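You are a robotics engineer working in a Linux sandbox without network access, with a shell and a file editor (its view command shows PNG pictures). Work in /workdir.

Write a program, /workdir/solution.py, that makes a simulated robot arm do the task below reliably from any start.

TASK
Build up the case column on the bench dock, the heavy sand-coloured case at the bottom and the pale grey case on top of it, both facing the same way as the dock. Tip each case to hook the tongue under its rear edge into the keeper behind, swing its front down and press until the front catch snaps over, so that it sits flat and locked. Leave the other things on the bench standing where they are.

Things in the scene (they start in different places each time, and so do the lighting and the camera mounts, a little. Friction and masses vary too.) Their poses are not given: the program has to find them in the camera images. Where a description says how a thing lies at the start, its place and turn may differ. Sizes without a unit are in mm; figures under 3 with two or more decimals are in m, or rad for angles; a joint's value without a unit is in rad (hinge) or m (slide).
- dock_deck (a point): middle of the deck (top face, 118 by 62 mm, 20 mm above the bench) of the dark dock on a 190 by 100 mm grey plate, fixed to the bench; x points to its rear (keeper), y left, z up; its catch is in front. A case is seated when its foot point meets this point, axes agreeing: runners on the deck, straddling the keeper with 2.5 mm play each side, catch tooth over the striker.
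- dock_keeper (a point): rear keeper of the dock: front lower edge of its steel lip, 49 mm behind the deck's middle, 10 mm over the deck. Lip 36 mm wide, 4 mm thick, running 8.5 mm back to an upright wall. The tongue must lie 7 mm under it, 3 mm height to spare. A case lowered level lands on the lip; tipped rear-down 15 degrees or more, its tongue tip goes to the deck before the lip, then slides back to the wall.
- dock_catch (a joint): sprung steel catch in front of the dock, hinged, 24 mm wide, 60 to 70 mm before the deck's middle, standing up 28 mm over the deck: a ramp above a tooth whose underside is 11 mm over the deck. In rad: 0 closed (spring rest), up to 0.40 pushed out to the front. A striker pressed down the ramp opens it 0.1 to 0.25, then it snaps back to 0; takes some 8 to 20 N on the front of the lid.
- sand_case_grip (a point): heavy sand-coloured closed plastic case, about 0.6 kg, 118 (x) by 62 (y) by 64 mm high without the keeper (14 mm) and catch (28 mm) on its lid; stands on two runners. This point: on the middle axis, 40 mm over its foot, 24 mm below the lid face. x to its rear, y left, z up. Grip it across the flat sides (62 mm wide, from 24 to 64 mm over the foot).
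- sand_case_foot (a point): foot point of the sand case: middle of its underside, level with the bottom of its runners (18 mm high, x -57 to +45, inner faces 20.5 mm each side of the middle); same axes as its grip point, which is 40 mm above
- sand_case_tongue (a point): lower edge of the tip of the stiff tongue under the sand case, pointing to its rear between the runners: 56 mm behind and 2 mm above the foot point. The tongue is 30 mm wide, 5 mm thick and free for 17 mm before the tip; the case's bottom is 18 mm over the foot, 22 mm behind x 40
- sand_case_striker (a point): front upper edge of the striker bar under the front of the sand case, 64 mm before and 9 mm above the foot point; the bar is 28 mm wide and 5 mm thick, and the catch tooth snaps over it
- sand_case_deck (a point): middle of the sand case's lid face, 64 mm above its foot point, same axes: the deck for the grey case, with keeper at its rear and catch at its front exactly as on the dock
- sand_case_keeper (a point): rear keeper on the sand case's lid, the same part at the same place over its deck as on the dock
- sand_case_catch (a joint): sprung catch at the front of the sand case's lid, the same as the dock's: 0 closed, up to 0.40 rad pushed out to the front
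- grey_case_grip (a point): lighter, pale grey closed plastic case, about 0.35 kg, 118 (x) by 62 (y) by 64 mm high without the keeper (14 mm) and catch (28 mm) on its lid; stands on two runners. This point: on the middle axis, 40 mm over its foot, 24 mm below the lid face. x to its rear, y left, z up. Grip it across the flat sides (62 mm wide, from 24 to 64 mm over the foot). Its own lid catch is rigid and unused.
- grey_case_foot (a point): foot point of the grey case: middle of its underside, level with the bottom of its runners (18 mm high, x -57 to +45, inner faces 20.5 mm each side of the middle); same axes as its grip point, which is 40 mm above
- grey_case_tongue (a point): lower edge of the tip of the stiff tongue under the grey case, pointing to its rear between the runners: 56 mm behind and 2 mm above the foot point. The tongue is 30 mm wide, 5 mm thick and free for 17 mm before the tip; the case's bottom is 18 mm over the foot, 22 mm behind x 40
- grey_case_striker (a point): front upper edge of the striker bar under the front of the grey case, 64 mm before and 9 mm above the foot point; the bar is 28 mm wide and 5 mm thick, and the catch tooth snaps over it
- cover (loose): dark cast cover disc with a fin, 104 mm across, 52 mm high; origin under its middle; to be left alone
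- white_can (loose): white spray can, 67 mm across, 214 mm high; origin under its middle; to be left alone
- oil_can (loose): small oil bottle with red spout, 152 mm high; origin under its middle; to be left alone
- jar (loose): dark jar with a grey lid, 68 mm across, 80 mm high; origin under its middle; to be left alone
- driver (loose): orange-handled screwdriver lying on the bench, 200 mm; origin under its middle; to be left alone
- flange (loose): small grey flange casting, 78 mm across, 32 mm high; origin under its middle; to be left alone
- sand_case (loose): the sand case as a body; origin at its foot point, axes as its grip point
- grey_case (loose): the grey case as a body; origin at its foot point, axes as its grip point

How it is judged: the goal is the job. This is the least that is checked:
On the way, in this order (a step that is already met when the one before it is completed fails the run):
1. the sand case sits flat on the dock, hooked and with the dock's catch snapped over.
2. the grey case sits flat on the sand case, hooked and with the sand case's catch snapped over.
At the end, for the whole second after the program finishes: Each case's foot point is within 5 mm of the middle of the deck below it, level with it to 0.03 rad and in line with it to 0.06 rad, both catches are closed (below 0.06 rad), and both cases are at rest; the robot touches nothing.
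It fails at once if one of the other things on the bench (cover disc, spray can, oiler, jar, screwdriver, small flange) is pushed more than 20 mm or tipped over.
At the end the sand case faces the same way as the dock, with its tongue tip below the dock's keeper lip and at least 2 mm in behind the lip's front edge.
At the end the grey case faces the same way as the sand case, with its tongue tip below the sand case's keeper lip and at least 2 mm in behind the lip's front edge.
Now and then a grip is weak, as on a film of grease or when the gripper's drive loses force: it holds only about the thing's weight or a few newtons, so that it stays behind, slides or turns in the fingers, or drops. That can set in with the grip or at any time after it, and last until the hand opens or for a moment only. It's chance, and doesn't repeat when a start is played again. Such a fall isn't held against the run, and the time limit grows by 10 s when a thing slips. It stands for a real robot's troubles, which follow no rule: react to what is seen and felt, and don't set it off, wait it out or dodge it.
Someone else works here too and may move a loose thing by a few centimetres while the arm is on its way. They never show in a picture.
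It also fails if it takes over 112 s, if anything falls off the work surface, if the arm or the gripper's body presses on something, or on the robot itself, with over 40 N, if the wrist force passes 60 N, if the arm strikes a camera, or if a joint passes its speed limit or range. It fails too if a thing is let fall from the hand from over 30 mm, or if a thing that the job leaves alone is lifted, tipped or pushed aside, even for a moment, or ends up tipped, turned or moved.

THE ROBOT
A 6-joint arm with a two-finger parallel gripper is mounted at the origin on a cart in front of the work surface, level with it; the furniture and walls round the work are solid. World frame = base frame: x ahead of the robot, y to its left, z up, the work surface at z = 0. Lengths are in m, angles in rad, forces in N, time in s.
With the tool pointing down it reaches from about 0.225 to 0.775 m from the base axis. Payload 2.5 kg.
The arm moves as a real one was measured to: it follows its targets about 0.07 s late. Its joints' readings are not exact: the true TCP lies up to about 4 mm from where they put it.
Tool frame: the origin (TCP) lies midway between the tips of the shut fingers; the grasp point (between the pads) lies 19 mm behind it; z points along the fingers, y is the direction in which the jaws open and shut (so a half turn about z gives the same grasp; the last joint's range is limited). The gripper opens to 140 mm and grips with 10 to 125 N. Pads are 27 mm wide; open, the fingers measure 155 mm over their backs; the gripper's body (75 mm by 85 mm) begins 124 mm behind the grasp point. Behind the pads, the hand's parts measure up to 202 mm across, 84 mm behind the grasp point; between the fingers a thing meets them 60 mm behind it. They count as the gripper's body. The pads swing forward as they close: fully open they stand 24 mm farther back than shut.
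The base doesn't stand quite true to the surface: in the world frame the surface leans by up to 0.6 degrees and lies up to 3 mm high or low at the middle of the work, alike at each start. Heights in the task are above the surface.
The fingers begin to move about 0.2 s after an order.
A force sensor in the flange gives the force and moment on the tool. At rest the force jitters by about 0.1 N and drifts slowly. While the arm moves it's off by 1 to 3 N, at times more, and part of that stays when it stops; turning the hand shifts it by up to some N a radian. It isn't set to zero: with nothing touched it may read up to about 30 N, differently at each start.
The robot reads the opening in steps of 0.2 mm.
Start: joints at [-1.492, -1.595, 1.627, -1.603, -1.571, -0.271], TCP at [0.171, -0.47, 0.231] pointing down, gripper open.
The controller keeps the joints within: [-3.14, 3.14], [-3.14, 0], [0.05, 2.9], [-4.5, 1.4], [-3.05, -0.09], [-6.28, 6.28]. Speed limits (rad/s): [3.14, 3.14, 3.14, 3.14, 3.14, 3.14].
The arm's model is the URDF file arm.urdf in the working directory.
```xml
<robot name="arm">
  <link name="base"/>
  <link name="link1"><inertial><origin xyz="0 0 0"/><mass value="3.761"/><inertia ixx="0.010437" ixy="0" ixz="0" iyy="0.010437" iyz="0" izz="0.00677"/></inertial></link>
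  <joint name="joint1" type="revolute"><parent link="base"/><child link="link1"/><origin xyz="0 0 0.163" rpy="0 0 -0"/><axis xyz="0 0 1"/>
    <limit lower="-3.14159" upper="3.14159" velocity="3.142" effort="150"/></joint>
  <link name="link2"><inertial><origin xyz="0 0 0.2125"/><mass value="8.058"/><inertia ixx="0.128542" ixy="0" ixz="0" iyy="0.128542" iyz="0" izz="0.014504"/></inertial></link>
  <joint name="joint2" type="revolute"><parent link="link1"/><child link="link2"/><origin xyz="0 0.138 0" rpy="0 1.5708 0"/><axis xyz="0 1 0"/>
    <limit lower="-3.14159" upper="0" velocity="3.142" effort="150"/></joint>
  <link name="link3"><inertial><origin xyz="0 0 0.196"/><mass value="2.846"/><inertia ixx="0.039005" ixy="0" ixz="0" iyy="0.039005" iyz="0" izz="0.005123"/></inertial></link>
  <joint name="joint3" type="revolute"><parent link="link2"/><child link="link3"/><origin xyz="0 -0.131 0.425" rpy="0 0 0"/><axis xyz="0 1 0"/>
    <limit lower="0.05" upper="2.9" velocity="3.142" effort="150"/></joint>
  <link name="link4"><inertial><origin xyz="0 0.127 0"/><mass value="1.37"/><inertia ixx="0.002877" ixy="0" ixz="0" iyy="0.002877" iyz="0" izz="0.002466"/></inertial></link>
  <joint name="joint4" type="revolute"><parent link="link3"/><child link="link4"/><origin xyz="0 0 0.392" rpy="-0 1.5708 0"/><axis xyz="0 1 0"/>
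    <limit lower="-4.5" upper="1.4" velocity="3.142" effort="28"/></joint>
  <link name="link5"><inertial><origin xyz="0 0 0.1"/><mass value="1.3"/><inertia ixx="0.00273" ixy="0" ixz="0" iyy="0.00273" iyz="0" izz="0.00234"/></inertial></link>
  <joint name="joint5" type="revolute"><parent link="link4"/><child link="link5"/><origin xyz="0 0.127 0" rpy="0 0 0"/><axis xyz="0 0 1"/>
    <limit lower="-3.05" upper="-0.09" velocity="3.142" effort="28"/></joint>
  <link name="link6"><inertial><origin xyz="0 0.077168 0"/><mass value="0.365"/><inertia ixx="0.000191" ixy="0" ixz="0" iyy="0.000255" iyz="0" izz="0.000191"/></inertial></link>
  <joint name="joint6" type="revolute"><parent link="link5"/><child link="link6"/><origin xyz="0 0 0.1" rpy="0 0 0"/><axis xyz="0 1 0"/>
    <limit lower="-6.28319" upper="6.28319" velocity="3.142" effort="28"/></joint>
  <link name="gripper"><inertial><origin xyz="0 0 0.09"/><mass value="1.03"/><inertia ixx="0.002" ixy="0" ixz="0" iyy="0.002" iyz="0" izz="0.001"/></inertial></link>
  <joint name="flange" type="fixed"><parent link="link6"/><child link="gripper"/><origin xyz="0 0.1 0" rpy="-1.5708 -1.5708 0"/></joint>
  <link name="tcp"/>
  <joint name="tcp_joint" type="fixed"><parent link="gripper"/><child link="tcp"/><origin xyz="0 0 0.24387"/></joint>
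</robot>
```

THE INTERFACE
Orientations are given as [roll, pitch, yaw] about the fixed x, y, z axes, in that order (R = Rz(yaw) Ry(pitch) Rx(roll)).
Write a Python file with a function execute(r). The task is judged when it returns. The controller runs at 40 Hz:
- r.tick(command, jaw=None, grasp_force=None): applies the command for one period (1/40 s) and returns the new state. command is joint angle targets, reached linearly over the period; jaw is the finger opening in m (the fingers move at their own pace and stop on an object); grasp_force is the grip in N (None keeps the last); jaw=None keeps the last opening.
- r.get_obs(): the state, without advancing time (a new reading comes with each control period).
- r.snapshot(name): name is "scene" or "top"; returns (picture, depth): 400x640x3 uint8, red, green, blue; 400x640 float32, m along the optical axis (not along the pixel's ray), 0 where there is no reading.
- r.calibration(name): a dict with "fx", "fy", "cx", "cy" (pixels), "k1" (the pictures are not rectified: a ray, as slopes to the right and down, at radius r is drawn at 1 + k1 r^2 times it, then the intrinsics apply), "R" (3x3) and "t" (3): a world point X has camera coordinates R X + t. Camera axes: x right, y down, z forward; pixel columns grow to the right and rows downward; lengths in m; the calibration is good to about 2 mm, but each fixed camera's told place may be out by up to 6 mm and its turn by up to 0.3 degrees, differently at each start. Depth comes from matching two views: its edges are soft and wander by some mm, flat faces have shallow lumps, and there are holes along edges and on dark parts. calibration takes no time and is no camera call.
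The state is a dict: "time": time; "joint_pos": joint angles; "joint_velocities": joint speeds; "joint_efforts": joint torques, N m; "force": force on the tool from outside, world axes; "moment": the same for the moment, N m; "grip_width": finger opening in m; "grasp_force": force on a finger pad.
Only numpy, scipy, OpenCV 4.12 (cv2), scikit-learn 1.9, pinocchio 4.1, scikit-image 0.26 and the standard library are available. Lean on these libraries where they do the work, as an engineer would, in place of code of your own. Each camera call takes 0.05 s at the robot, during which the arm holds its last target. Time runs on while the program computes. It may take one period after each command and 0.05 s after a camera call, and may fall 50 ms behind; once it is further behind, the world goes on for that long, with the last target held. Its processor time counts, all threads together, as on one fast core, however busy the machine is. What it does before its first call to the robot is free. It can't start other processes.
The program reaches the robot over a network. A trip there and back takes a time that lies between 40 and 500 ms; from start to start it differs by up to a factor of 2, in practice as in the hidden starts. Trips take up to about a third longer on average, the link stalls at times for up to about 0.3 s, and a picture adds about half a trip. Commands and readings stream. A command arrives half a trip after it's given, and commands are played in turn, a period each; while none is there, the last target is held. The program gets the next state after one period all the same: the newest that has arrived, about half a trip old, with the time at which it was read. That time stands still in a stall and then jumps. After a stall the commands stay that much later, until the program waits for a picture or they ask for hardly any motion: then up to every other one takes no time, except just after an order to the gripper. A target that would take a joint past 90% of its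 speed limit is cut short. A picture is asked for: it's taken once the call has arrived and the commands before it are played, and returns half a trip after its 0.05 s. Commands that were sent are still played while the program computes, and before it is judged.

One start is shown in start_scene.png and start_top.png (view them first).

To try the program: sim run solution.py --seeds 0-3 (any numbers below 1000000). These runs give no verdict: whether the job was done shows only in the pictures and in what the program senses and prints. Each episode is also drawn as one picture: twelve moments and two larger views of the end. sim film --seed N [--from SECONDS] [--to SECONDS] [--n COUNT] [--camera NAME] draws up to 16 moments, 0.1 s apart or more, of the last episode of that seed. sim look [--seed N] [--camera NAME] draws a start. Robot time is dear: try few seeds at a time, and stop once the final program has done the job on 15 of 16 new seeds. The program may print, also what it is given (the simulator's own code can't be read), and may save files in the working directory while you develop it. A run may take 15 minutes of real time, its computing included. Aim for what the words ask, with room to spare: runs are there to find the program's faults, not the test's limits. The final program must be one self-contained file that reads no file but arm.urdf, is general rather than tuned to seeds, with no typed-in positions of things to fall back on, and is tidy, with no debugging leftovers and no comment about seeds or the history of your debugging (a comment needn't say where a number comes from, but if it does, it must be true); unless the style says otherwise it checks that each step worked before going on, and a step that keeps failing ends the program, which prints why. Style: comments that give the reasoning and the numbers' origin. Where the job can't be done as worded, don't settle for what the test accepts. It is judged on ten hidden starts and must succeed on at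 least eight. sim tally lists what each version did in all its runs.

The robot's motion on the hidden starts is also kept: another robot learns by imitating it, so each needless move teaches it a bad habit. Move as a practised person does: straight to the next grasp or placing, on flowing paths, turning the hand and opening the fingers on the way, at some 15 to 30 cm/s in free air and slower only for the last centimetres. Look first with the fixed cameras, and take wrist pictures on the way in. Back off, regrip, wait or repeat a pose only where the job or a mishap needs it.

View /workdir/start_scene.png

View /workdir/start_top.png

```bash
cd /workdir; ls -la; sim --help; sim run --help; sim look --help; sim film --help; nproc; which python python3; python3 -c "import matplotlib; print(matplotlib.__version__)"
```

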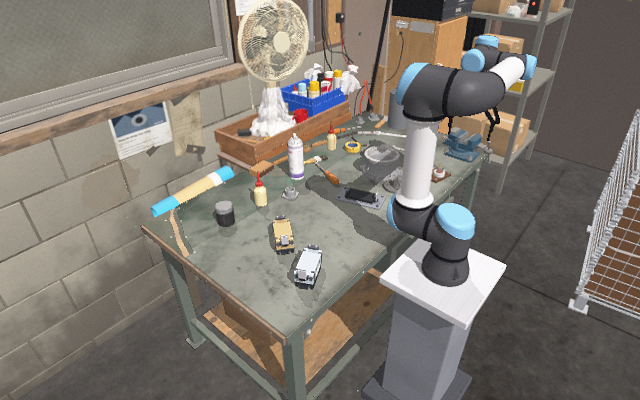

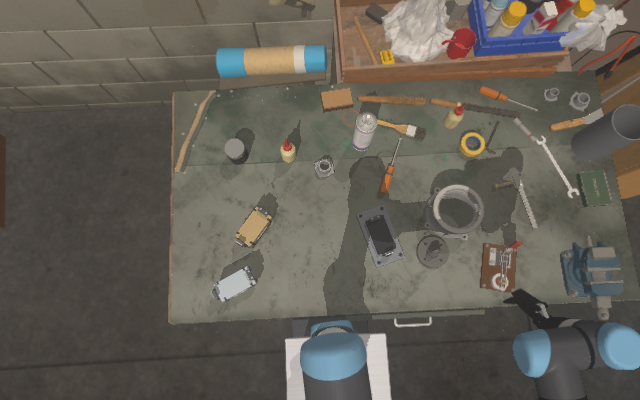

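```text
total 780
drwxr-xr-x  3 agent agent   4096 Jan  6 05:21 .
drwxr-xr-x 23 root  root    4096 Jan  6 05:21 ..
-rw-r--r--  1 agent agent   2854 Jan  1  1970 arm.urdf
drwxr-xr-x  2 agent agent   4096 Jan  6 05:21 pics
-rw-r--r--  1 agent agent 458476 Jan  1  1970 start_scene.png
-rw-r--r--  1 agent agent 320705 Jan  1  1970 start_top.png
usage: sim [-h] {run,look,film,tally} ...

positional arguments:
  {run,look,film,tally}

options:
  -h, --help            show this help message and exit
usage: sim run [-h] [--seeds SEEDS] [--film] program

positional arguments:
  program

options:
  -h, --help     show this help message and exit
  --seeds SEEDS
  --film
usage: sim look [-h] [--seed SEED] [--camera CAMERA]

options:
  -h, --help       show this help message and exit
  --seed SEED
  --camera CAMERA
usage: sim film [-h] [--seed SEED] [--from START] [--to STOP] [--n N]
                [--camera CAMERA]

options:
  -h, --help       show this help message and exit
  --seed SEED
  --from START
  --to STOP
  --n N
  --camera CAMERA
4
/bin/python
/bin/python3
Traceback (most recent call last):
  File "<string>", line 1, in <module>
    import matplotlib; print(matplotlib.__version__)
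    ^^^^^^^^^^^^^^^^^
ModuleNotFoundError: No module named 'matplotlib'
```

```bash
cd /workdir; mkdir -p data; cat > cap.py <<'E'
import numpy as np, pickle, time, os
def execute(r):
    d={}
    o=r.get_obs(); print(o)
    for n in ("top","scene"):
        d[n+"_cal"]=r.calibration(n)
        d[n]=[r.snapshot(n) for _ in range(3)]
        print(n,d[n+"_cal"], r.get_obs()["time"])
    k=len(os.listdir("data"))
    pickle.dump(d,open(f"data/cap_{time.time():.3f}.pkl","wb"))
E
for s in 0 1 2 3; do sim run cap.py --seeds $s; mv data/cap_*.pkl data/s$s.pkl; done; ls data pics; sim tally
```

```text
seed 0: ran (3.53 s)
  peaks (forces smoothed over 0.04 s; joint_speed as a share of its limit): {'wrist_N': 0.03, 'joint_speed': 0.0}
  printed:
    {'time': 0.0, 'joint_pos': array([-1.492308, -1.594512,  1.627224, -1.6035  , -1.5708  , -0.271332]), 'joint_velocities': array([ 0.00051427, -0.00021144, -0.00128072, -0.00079841, -0.00132663,
           -0.00014354]), 'joint_efforts': array([-2.28799338e-01, -2.24848706e+01, -2.37200680e+01, -2.65137523e+00,
            3.66952922e-04,  2.27907122e-03]), 'force': array([ 3.19106856,  5.66715049, -9.46274495]), 'moment': array([ 0.18589144, -0.01649393,  0.05338239]), 'grasp_force': 0.0, 'grip_width': 0.13994399999999999}
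    top {'fx': 417.33154003427126, 'fy': 417.33154003427126, 'cx': 318.5072035858432, 'cy': 203.43762002172332, 'k1': 0.024850803929362807, 'R': array([[ 0.00258075, -0.9999782 , -0.00607858],
           [-0.98026364, -0.00132816, -0.19769023],
           [ 0.19767785,  0.0064688 , -0.9802457 ]]), 't': array([0.05517832, 0.57117107, 1.27449652])} 1.0
    scene {'fx': 397.7486290514936, 'fy': 397.7486290514936, 'cx': 313.54629647201597, 'cy': 194.77748843668226, 'k1': -0.06094360084199202, 'R': array([[-0.74533974, -0.66595672, -0.03114993],
           [-0.34994079,  0.43056878, -0.83195671],
           [ 0.56745935, -0.60918977, -0.55396544]]), 't': array([0.41579191, 0.23119622, 1.26489156])} 2.0917
1 run
seed 1: ran (3.65 s)
  peaks (forces smoothed over 0.04 s; joint_speed as a share of its limit): {'wrist_N': 0.03, 'joint_speed': 0.0}
  printed:
    {'time': 0.0, 'joint_pos': array([-1.492296, -1.594488,  1.6272  , -1.603512, -1.5708  , -0.271296]), 'joint_velocities': array([-0.00010709,  0.00022658, -0.00114819, -0.00046184,  0.00040244,
            0.00064048]), 'joint_efforts': array([-2.27543010e-01, -2.24924676e+01, -2.37172006e+01, -2.65051486e+00,
            6.76891959e-03,  5.35673064e-03]), 'force': array([ 0.7151654 , -5.73497095, -2.44906284]), 'moment': array([0.01631371, 0.00196658, 0.00906667]), 'grasp_force': 0.0, 'grip_width': 0.13994399999999999}
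    top {'fx': 417.33154003427126, 'fy': 417.33154003427126, 'cx': 318.5072035858432, 'cy': 203.43762002172332, 'k1': 0.024850803929362807, 'R': array([[-0.01904176, -0.99980566, -0.00510449],
           [-0.98463428,  0.01963873, -0.17352136],
           [ 0.17358788,  0.0017219 , -0.98481688]]), 't': array([0.04982127, 0.5377963 , 1.28391518])} 0.9917
    scene {'fx': 397.7486290514936, 'fy': 397.7486290514936, 'cx': 313.54629647201597, 'cy': 194.77748843668226, 'k1': -0.06094360084199202, 'R': array([[-0.72062003, -0.69319878, -0.01349894],
           [-0.3755743 ,  0.40664884, -0.8328149 ],
           [ 0.58279561, -0.59507324, -0.55338695]]), 't': array([0.45811828, 0.24727277, 1.25910537])} 2.2
1 run
seed 2: ran (3.73 s)
  peaks (forces smoothed over 0.04 s; joint_speed as a share of its limit): {'wrist_N': 0.03, 'joint_speed': 0.0}
  printed:
    {'time': 0.0, 'joint_pos': array([-1.492272, -1.594488,  1.627212, -1.6035  , -1.570812, -0.271284]), 'joint_velocities': array([-2.19146078e-04, -3.34430952e-04,  1.90510018e-04, -1.00245747e-04,
           -3.29440774e-05, -8.04249852e-04]), 'joint_efforts': array([-2.28778526e-01, -2.24975744e+01, -2.37202944e+01, -2.65149072e+00,
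            8.92640268e-04, -4.21151675e-03]), 'force': array([-0.2427549 , -1.91216215, -8.20910883]), 'moment': array([ 0.04552253, -0.1236096 ,  0.02822008]), 'grasp_force': 0.0, 'grip_width': 0.13994399999999999}
    top {'fx': 417.33154003427126, 'fy': 417.33154003427126, 'cx': 318.5072035858432, 'cy': 203.43762002172332, 'k1': 0.024850803929362807, 'R': array([[-0.02890973, -0.99943827, -0.01695227],
           [-0.98079336,  0.03163499, -0.19246715],
           [ 0.19289532,  0.0110625 , -0.98115698]]), 't': array([0.06125465, 0.55410857, 1.30362544])} 1.0833
    scene {'fx': 397.7486290514936, 'fy': 397.7486290514936, 'cx': 313.54629647201597, 'cy': 194.77748843668226, 'k1': -0.06094360084199202, 'R': array([[-0.72528104, -0.68841224, -0.00748282],
           [-0.37860141,  0.4079087 , -0.83082577],
           [ 0.57500294, -0.59974918, -0.5564823 ]]), 't': array([0.41859453, 0.24777591, 1.26793664])} 2.3167
1 run
seed 3: ran (3.35 s)
  peaks (forces smoothed over 0.04 s; joint_speed as a share of its limit): {'wrist_N': 0.03, 'joint_speed': 0.0}
  printed:
    {'time': 0.0, 'joint_pos': array([-1.492296, -1.5945  ,  1.6272  , -1.6035  , -1.570776, -0.271296]), 'joint_velocities': array([-3.67123238e-04,  5.17132159e-04, -2.82555777e-04,  7.86194486e-05,
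           -7.54909909e-04, -5.93239274e-04]), 'joint_efforts': array([-2.33627439e-01, -2.25061544e+01, -2.37215996e+01, -2.64499106e+00,
            3.62650109e-03, -8.69119799e-04]), 'force': array([2.77595876, 0.21399297, 0.69901674]), 'moment': array([-0.00719852, -0.03569755,  0.02604675]), 'grasp_force': 0.0, 'grip_width': 0.13994399999999999}
    top {'fx': 417.33154003427126, 'fy': 417.33154003427126, 'cx': 318.5072035858432, 'cy': 203.43762002172332, 'k1': 0.024850803929362807, 'R': array([[-0.01227939, -0.9998327 , -0.01355678],
           [-0.98348961,  0.01452446, -0.1803808 ],
           [ 0.18054753,  0.01111798, -0.98350342]]), 't': array([0.0514082 , 0.55275617, 1.30280604])} 0.95
    scene {'fx': 397.7486290514936, 'fy': 397.7486290514936, 'cx': 313.54629647201597, 'cy': 194.77748843668226, 'k1': -0.06094360084199202, 'R': array([[-0.71373963, -0.70032253,  0.01113973],
           [-0.39322673,  0.38749748, -0.8337976 ],
           [ 0.57961063, -0.59949483, -0.55195785]]), 't': array([0.43158518, 0.26789127, 1.26896387])} 1.9583
1 run
data:
s0.pkl
s1.pkl
s2.pkl
s3.pkl

pics:
version 1, cap.py: 4 runs, on seeds 0-3; peak wrist force 0 N, highest fall 0 mm, largest shift of a thing to be left alone 1 mm
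The program as it stands hasn't run.
```

```bash
cd /workdir; cat > viz.py <<'E'
import numpy as np, pickle, cv2, sys
def cloud(dep,c):
    v,u=np.mgrid[:400,:640]
    xd=(u-c['cx'])/c['fx']; yd=(v-c['cy'])/c['fy']
    x,y=xd.copy(),yd.copy()
    for _ in range(8):
        s=1+c['k1']*(x*x+y*y); x=xd/s;y=yd/s
    P=np.stack([x*dep,y*dep,dep],-1)
    return (P-c['t'])@c['R']
def proj(X,c):
    P=X@c['R'].T+c['t']; x=P[...,0]/P[...,2]; y=P[...,1]/P[...,2]; s=1+c['k1']*(x*x+y*y)
    return np.stack([x*s*c['fx']+c['cx'],y*s*c['fy']+c['cy']],-1)
if __name__=="__main__":
  for s in range(4):
    d=pickle.load(open(f'data/s{s}.pkl','rb'))
    rows=[]
    for n,(x0,y0,x1,y1) in (('top',(190,130,490,330)),('scene',(190,130,490,330))):
        im,dep=d[n][0]; W=cloud(dep,d[n+'_cal'])
        h=cv2.applyColorMap(np.clip((W[...,2]+.01)/.11*255,0,255).astype(np.uint8),cv2.COLORMAP_TURBO); h[dep==0]=0
        a=cv2.resize(im[y0:y1,x0:x1,::-1],None,fx=3,fy=3,interpolation=cv2.INTER_CUBIC)
        b=cv2.resize(h[y0:y1,x0:x1],None,fx=3,fy=3,interpolation=cv2.INTER_NEAREST)
        rows.append(np.hstack([a,b]))
        print(s,n,np.abs(d[n][0][1]-d[n][1][1])[200:300,250:400].mean(),np.abs(d[n][0][0].astype(float)-d[n][1][0]).mean())
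    cv2.imwrite(f'pics/v{s}.png',np.vstack(rows))
E
python viz.py
```

View /workdir/pics/v0.png

View /workdir/pics/v1.png

```text
0 top 0.015309961 0.6565690104166667
0 scene 0.041436173 2.10190625
1 top 0.014719757 0.66919921875
1 scene 0.03686968 2.1574205729166667
2 top 0.015125535 0.66558203125
2 scene 0.053272173 2.1613502604166666
3 top 0.014197424 0.6463385416666667
3 scene 0.041288827 2.2034479166666667
```

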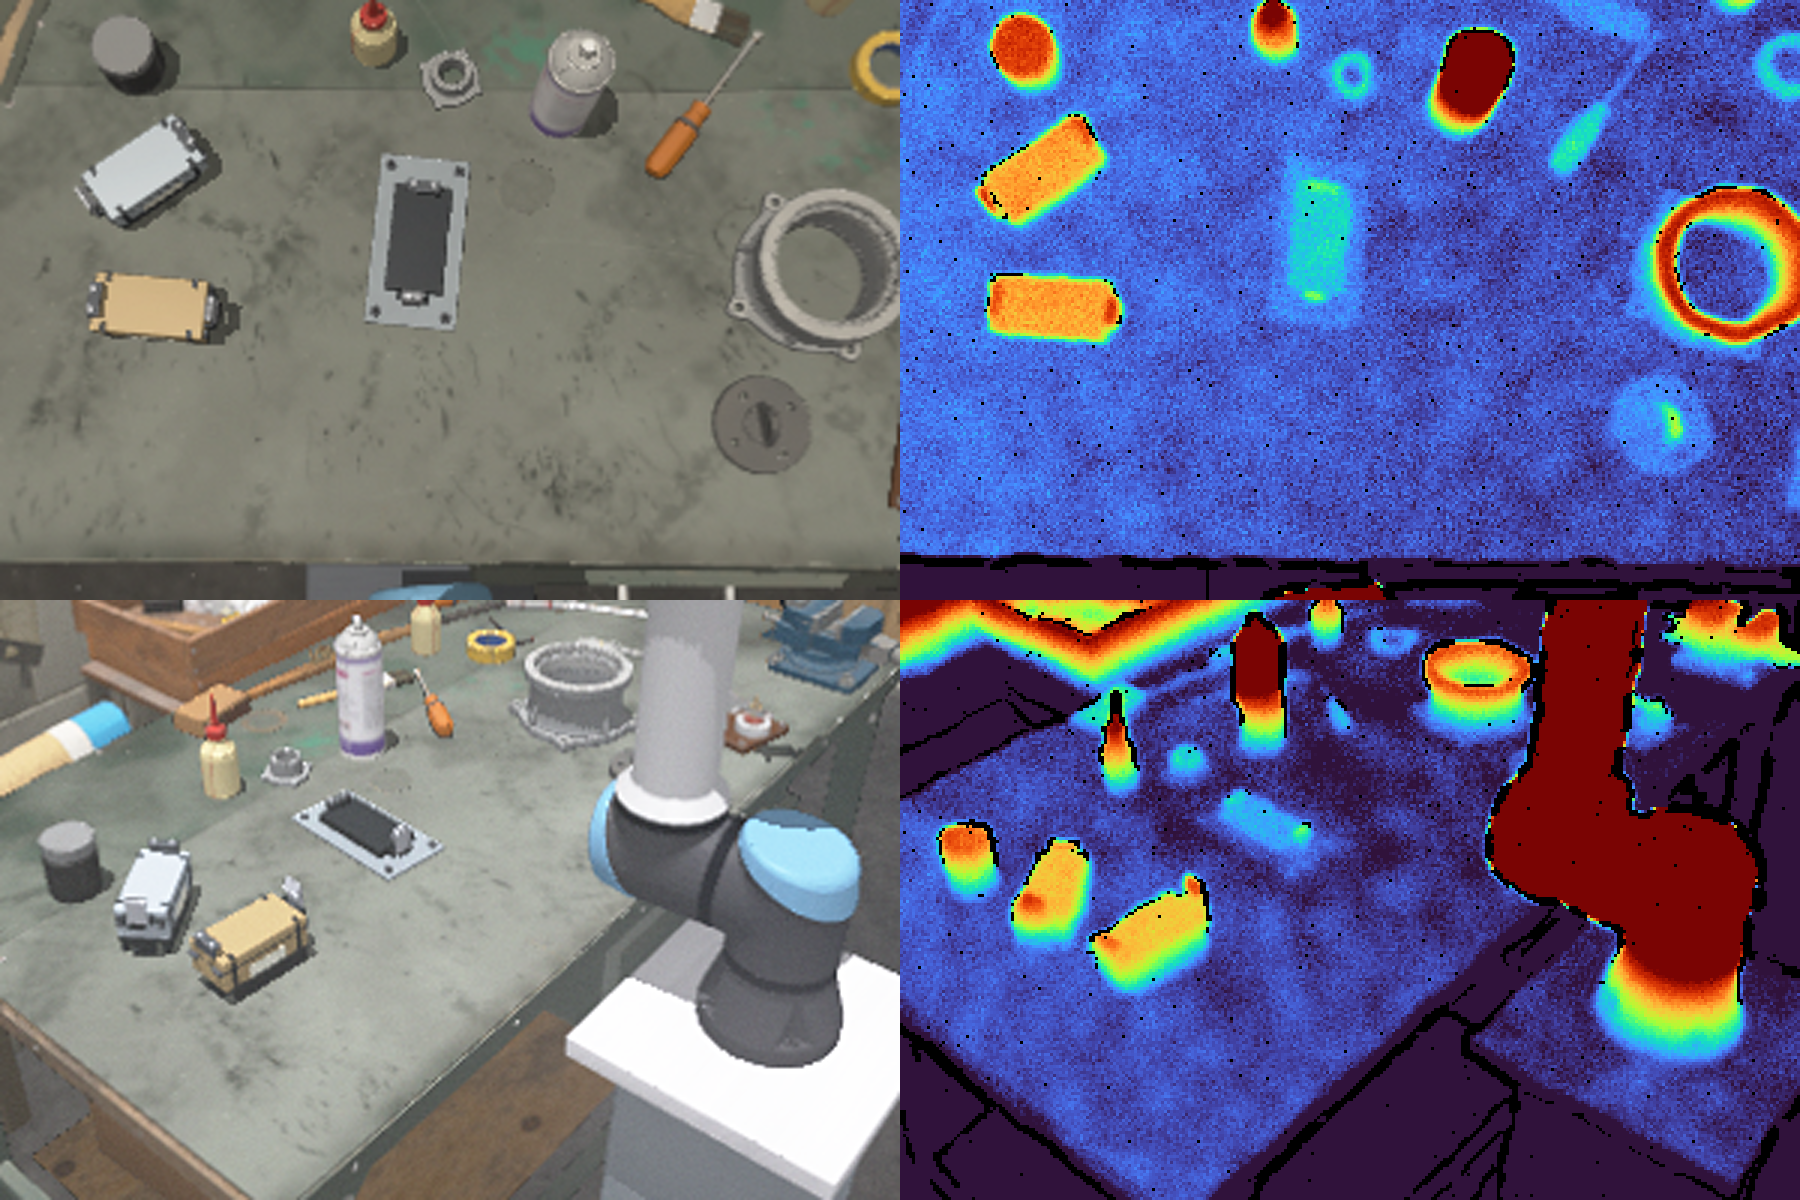

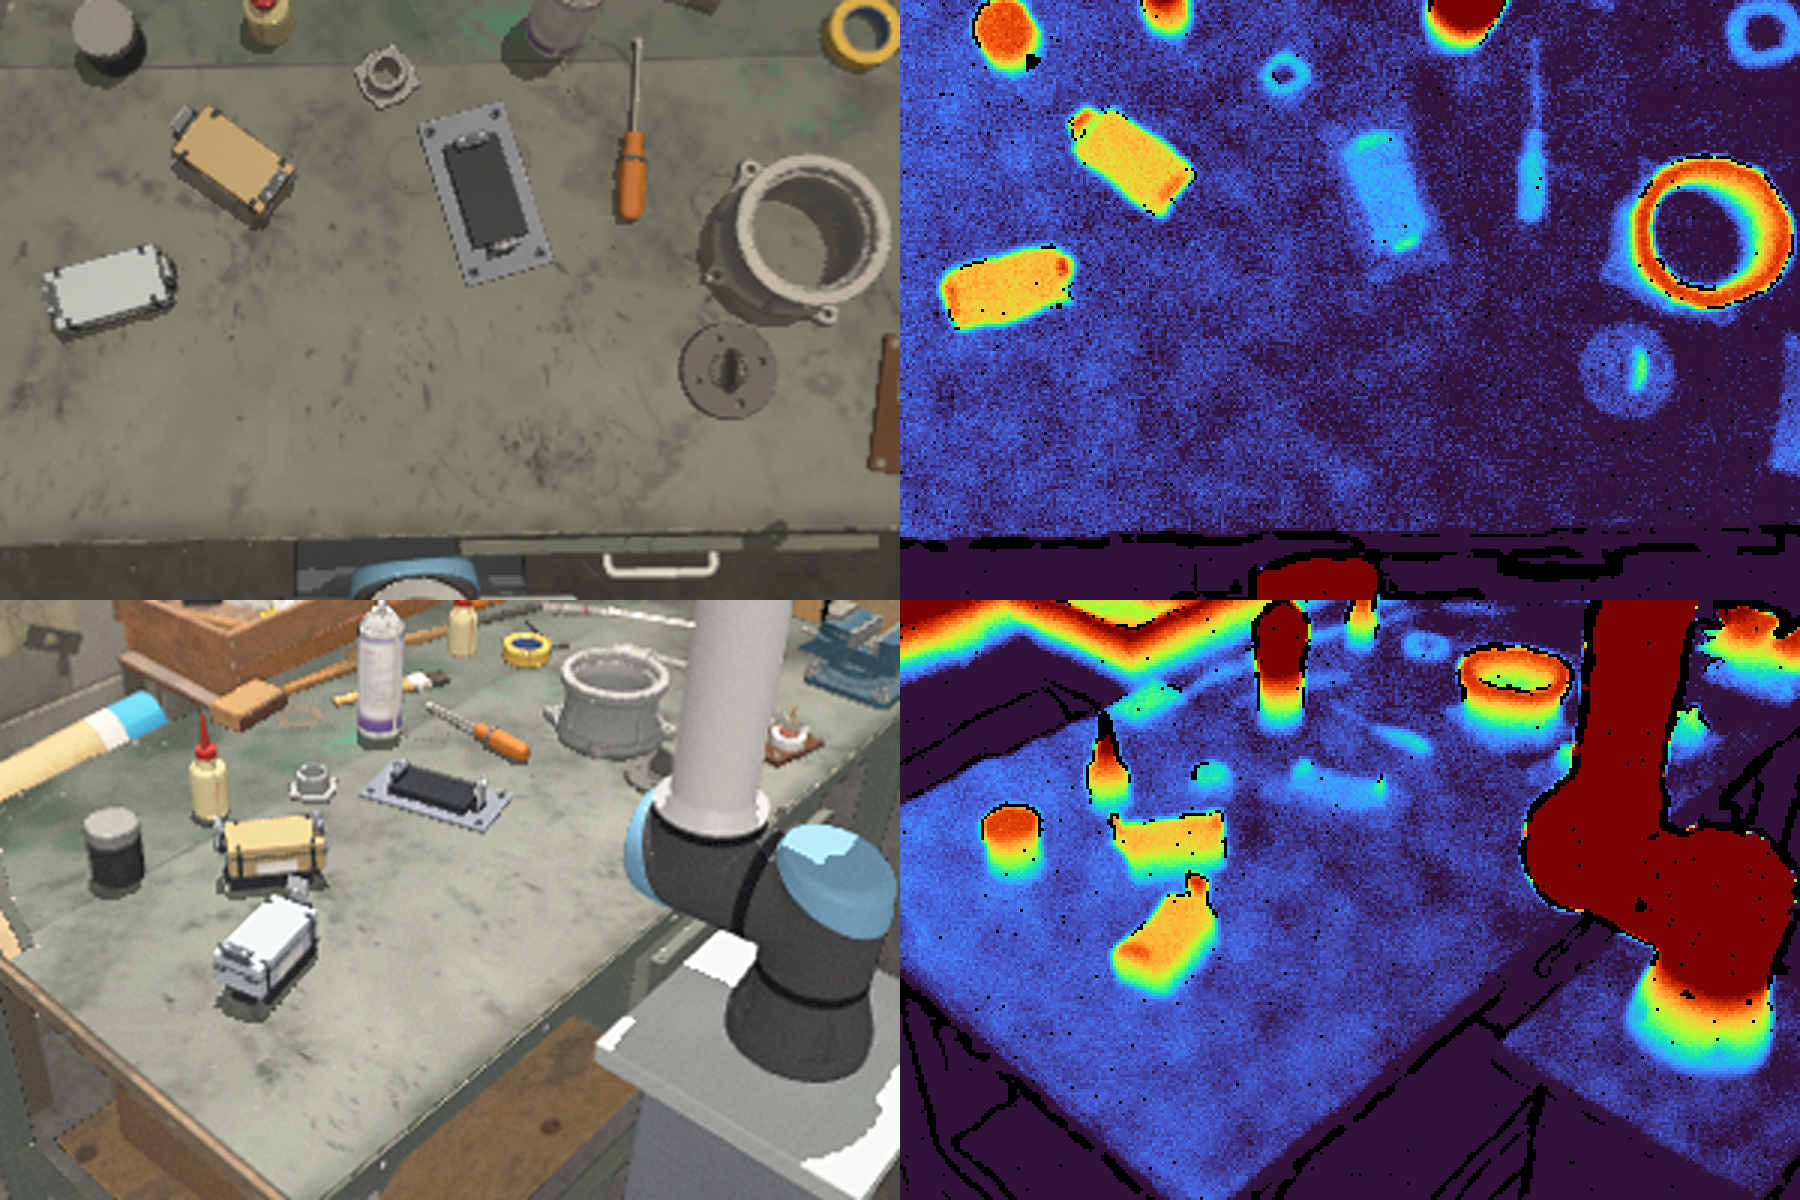

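```bash
cd /workdir; sim look --seed 4; sim look --seed 4 --camera foo; sim film --seed 0; ls pics; cat > z.py <<'E'
from viz import *
for s in (0,1):
  d=pickle.load(open(f'data/s{s}.pkl','rb'))
  rows=[]
  for n in ('top','scene'):
    im=np.mean([x[0] for x in d[n]],0).astype(np.uint8)
    cs={(0,'top'):[(240,187),(241,232),(329,210)],(0,'scene'):[(242,228),(274,243),(312,207)],(1,'top'):[(268,183),(226,226),(352,194)],(1,'scene'):[(281,213),(279,245),(335,193)]}[s,n]
    rows.append(np.hstack([cv2.resize(im[y-33:y+33,x-33:x+33,::-1],None,fx=9,fy=9,interpolation=cv2.INTER_NEAREST) for x,y in cs]))
  cv2.imwrite(f'pics/z{s}.png',np.vstack(rows))
E
python z.py
```

View /workdir/pics/z0.png

View /workdir/pics/z1.png

```text
picture: /workdir/pics/look_1.png
picture: /workdir/pics/part_0_0.png
look_1.png
part_0_0.png
v0.png
v1.png
v2.png
v3.png
refused: cameras: scene, top
```

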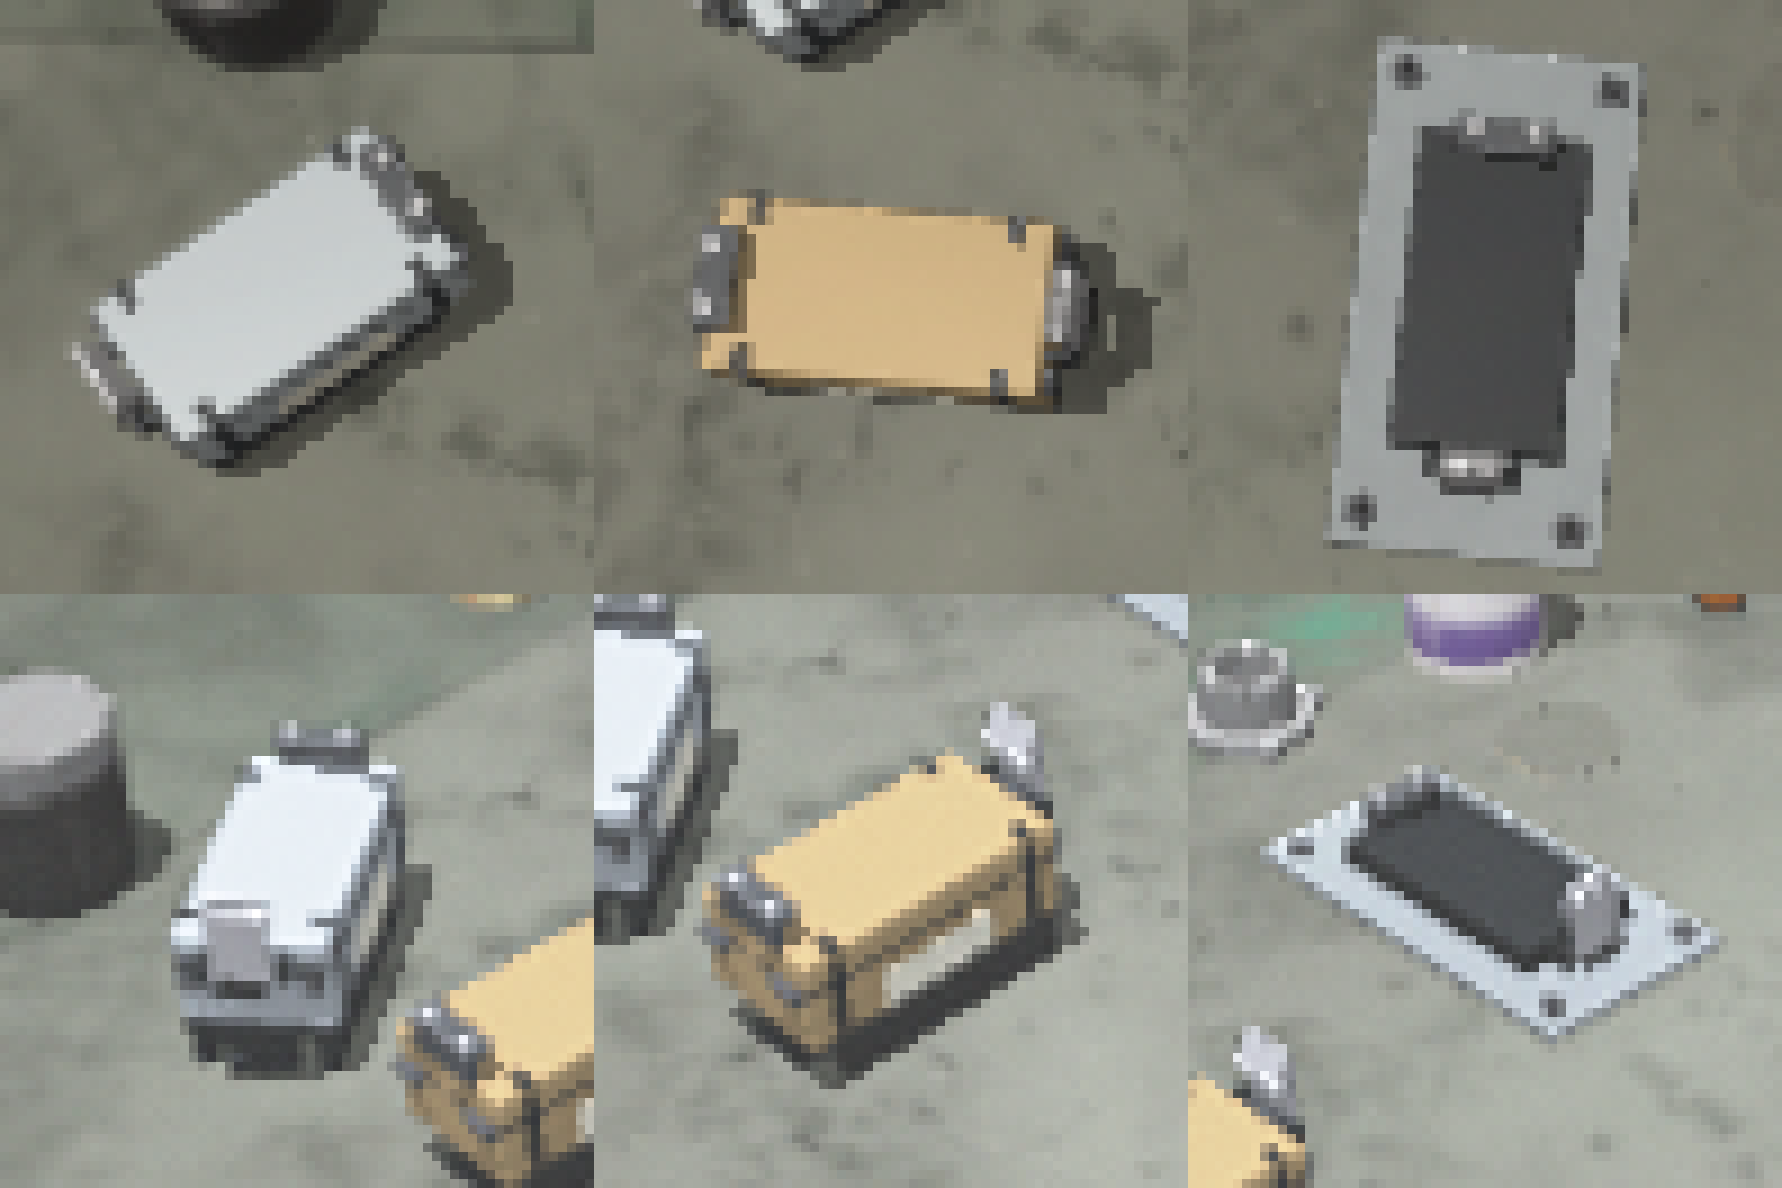

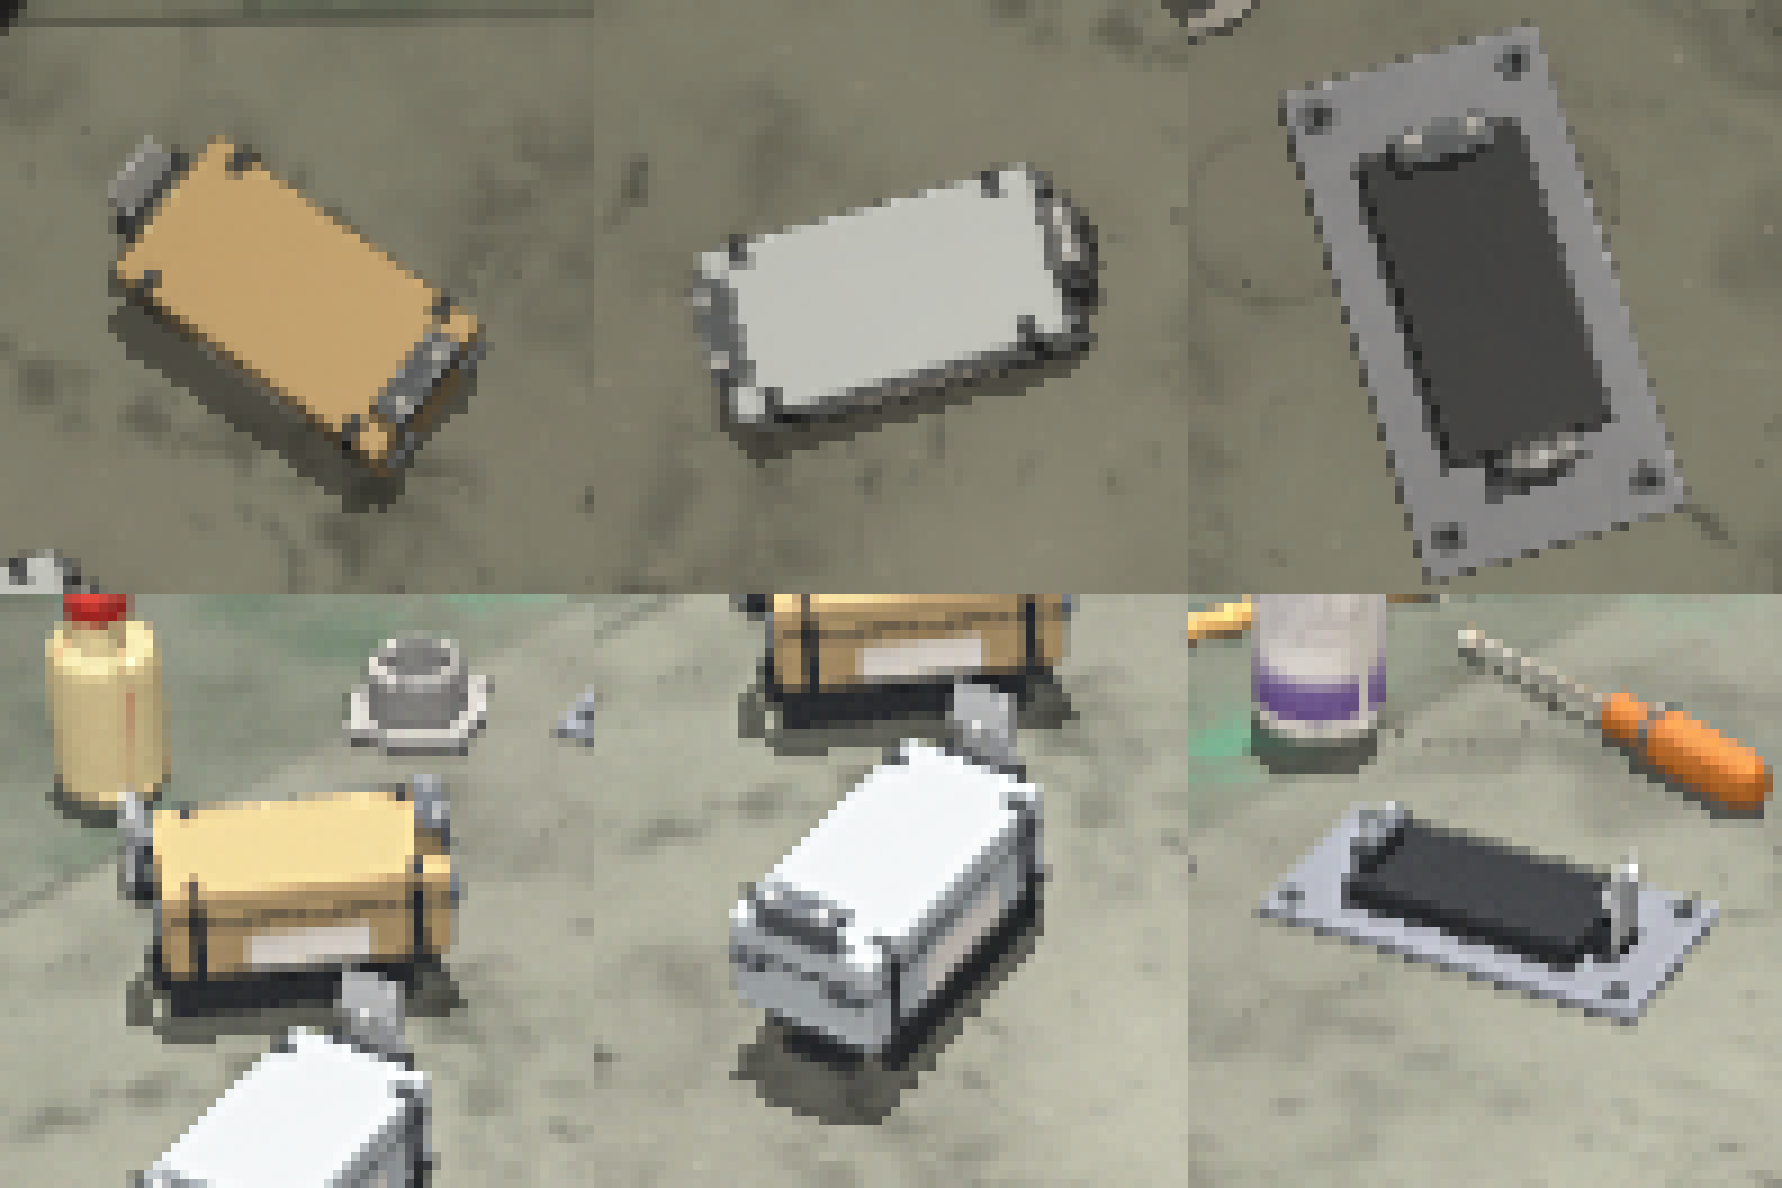

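```bash
cd /workdir; for s in $(seq 4 19); do f=$(sim look --seed $s --camera top | awk '{print $2}'); cp $f data/look_$s.png; done; python -c "
import cv2,numpy as np
ims=[cv2.imread(f'data/look_{s}.png') for s in range(4,20)]
print(ims[0].shape)
k=ims[0].shape[1]/640
ims=[cv2.resize(i[int(90*k):int(340*k),int(160*k):int(510*k)],(455,325)) for i in ims]
cv2.imwrite('pics/m.png',np.vstack([np.hstack(ims[i*4:i*4+4]) for i in range(4)]))"
```

View /workdir/pics/m.png

```text
(400, 640, 3)
```

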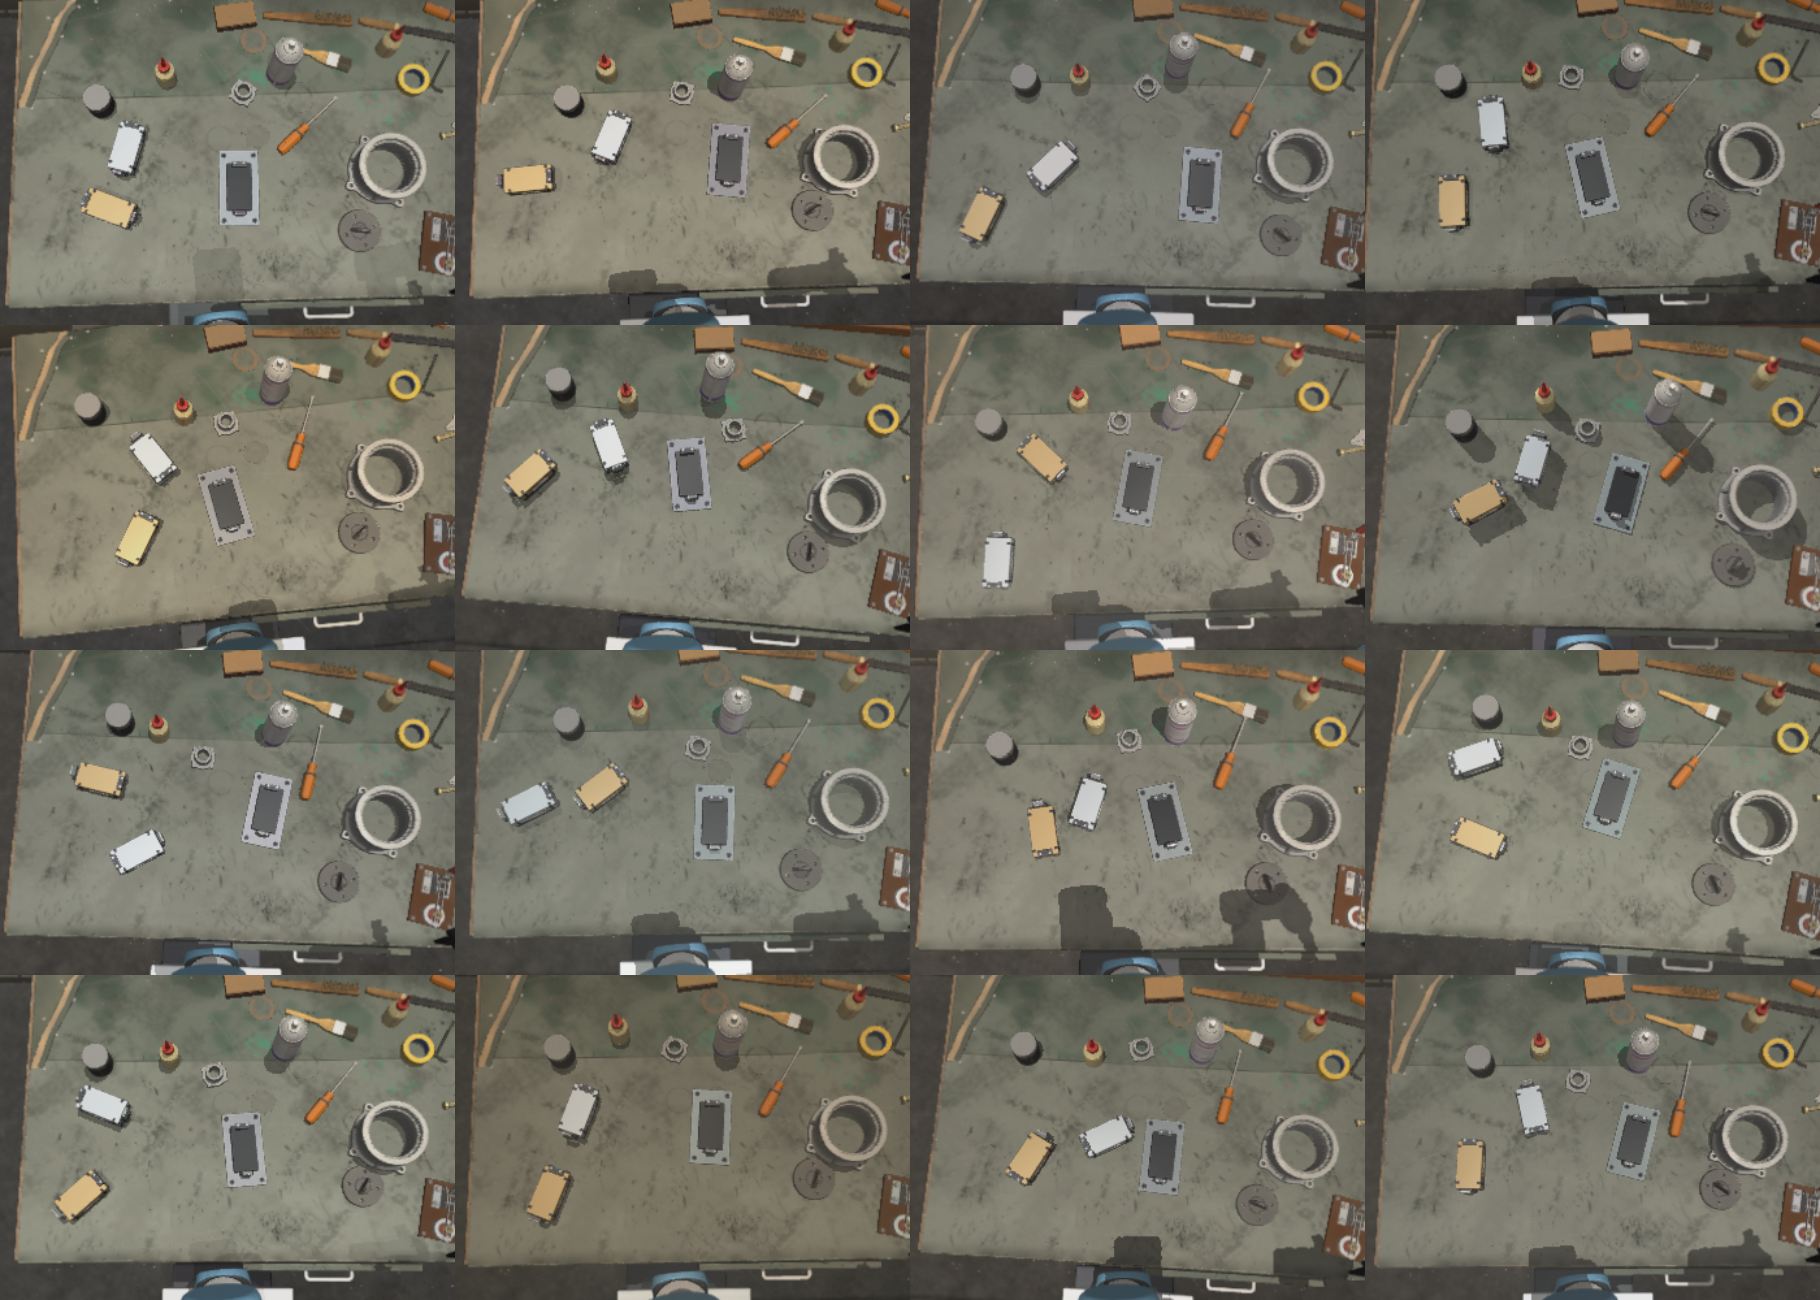

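```bash
cd /workdir; cat > a1.py <<'E'
from viz import *
out=[]
for s in range(4):
  d=pickle.load(open(f'data/s{s}.pkl','rb'))
  row=[]
  for n in ('top','scene'):
    c=d[n+'_cal']; print(s,n,'C',(-c['R'].T@c['t']).round(3),end=' ')
    for k in range(2):
      W=cloud(d[n][k][1],c).reshape(-1,3)
      m=(W[:,0]>.25)&(W[:,0]<.8)&(abs(W[:,1]-.05)<.42)&(abs(W[:,2])<.02)
      P=W[m]; A=np.c_[P[:,0]-.5,P[:,1]-.1,np.ones(len(P))]; w=np.ones(len(P),bool)
      for t in (.01,.005,.004,.004): p=np.linalg.lstsq(A[w],P[w,2],rcond=None)[0]; r=P[:,2]-A@p; w=abs(r)<t
      print((p*[57.3,57.3,1000]).round(2),round(r[w].std()*1000,2),end=' ')
      ix=((.8-P[:,0])/.01).astype(int); iy=((.47-P[:,1])/.01).astype(int)
      S=np.zeros((56,85));N=S.copy(); np.add.at(S,(ix,iy),r); np.add.at(N,(ix,iy),1)
      row.append(cv2.resize(cv2.applyColorMap(np.clip(S/(N+1e-9)/.004*128+128,0,255).astype(np.uint8),cv2.COLORMAP_JET),None,fx=5,fy=5,interpolation=0))
    print()
  out.append(np.hstack(row))
cv2.imwrite('pics/m.png',np.vstack(out))
E
python a1.py
```

View /workdir/pics/m.png

```text
0 top C [0.308 0.048 1.363] [0.2  0.46 2.23] 2.09 [0.22 0.47 2.27] 2.09 
0 scene C [-0.327  0.948  0.906] [ 0.11  0.59 -3.76] 2.01 [ 0.18  0.59 -3.75] 2.02 
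1 top C [0.308 0.037 1.358] [ 0.22  0.66 -4.83] 2.08 [ 0.21  0.66 -4.73] 2.08 
1 scene C [-0.311  0.966  0.909] [ 0.49  0.5  -2.35] 1.97 [ 0.53  0.57 -2.59] 2.0 
2 top C [0.294 0.029 1.387] [0.32 0.53 2.8 ] 2.09 [0.31 0.52 2.78] 2.1 
2 scene C [-0.332  0.948  0.915] [ 0.37  0.49 -4.63] 2.02 [ 0.34  0.54 -4.63] 2.01 
3 top C [0.309 0.029 1.382] [0.15 0.26 2.55] 2.11 [0.16 0.25 2.51] 2.09 
3 scene C [-0.322  0.959  0.919] [0.57 0.33 1.56] 2.03 [0.64 0.37 1.84] 1.98
```

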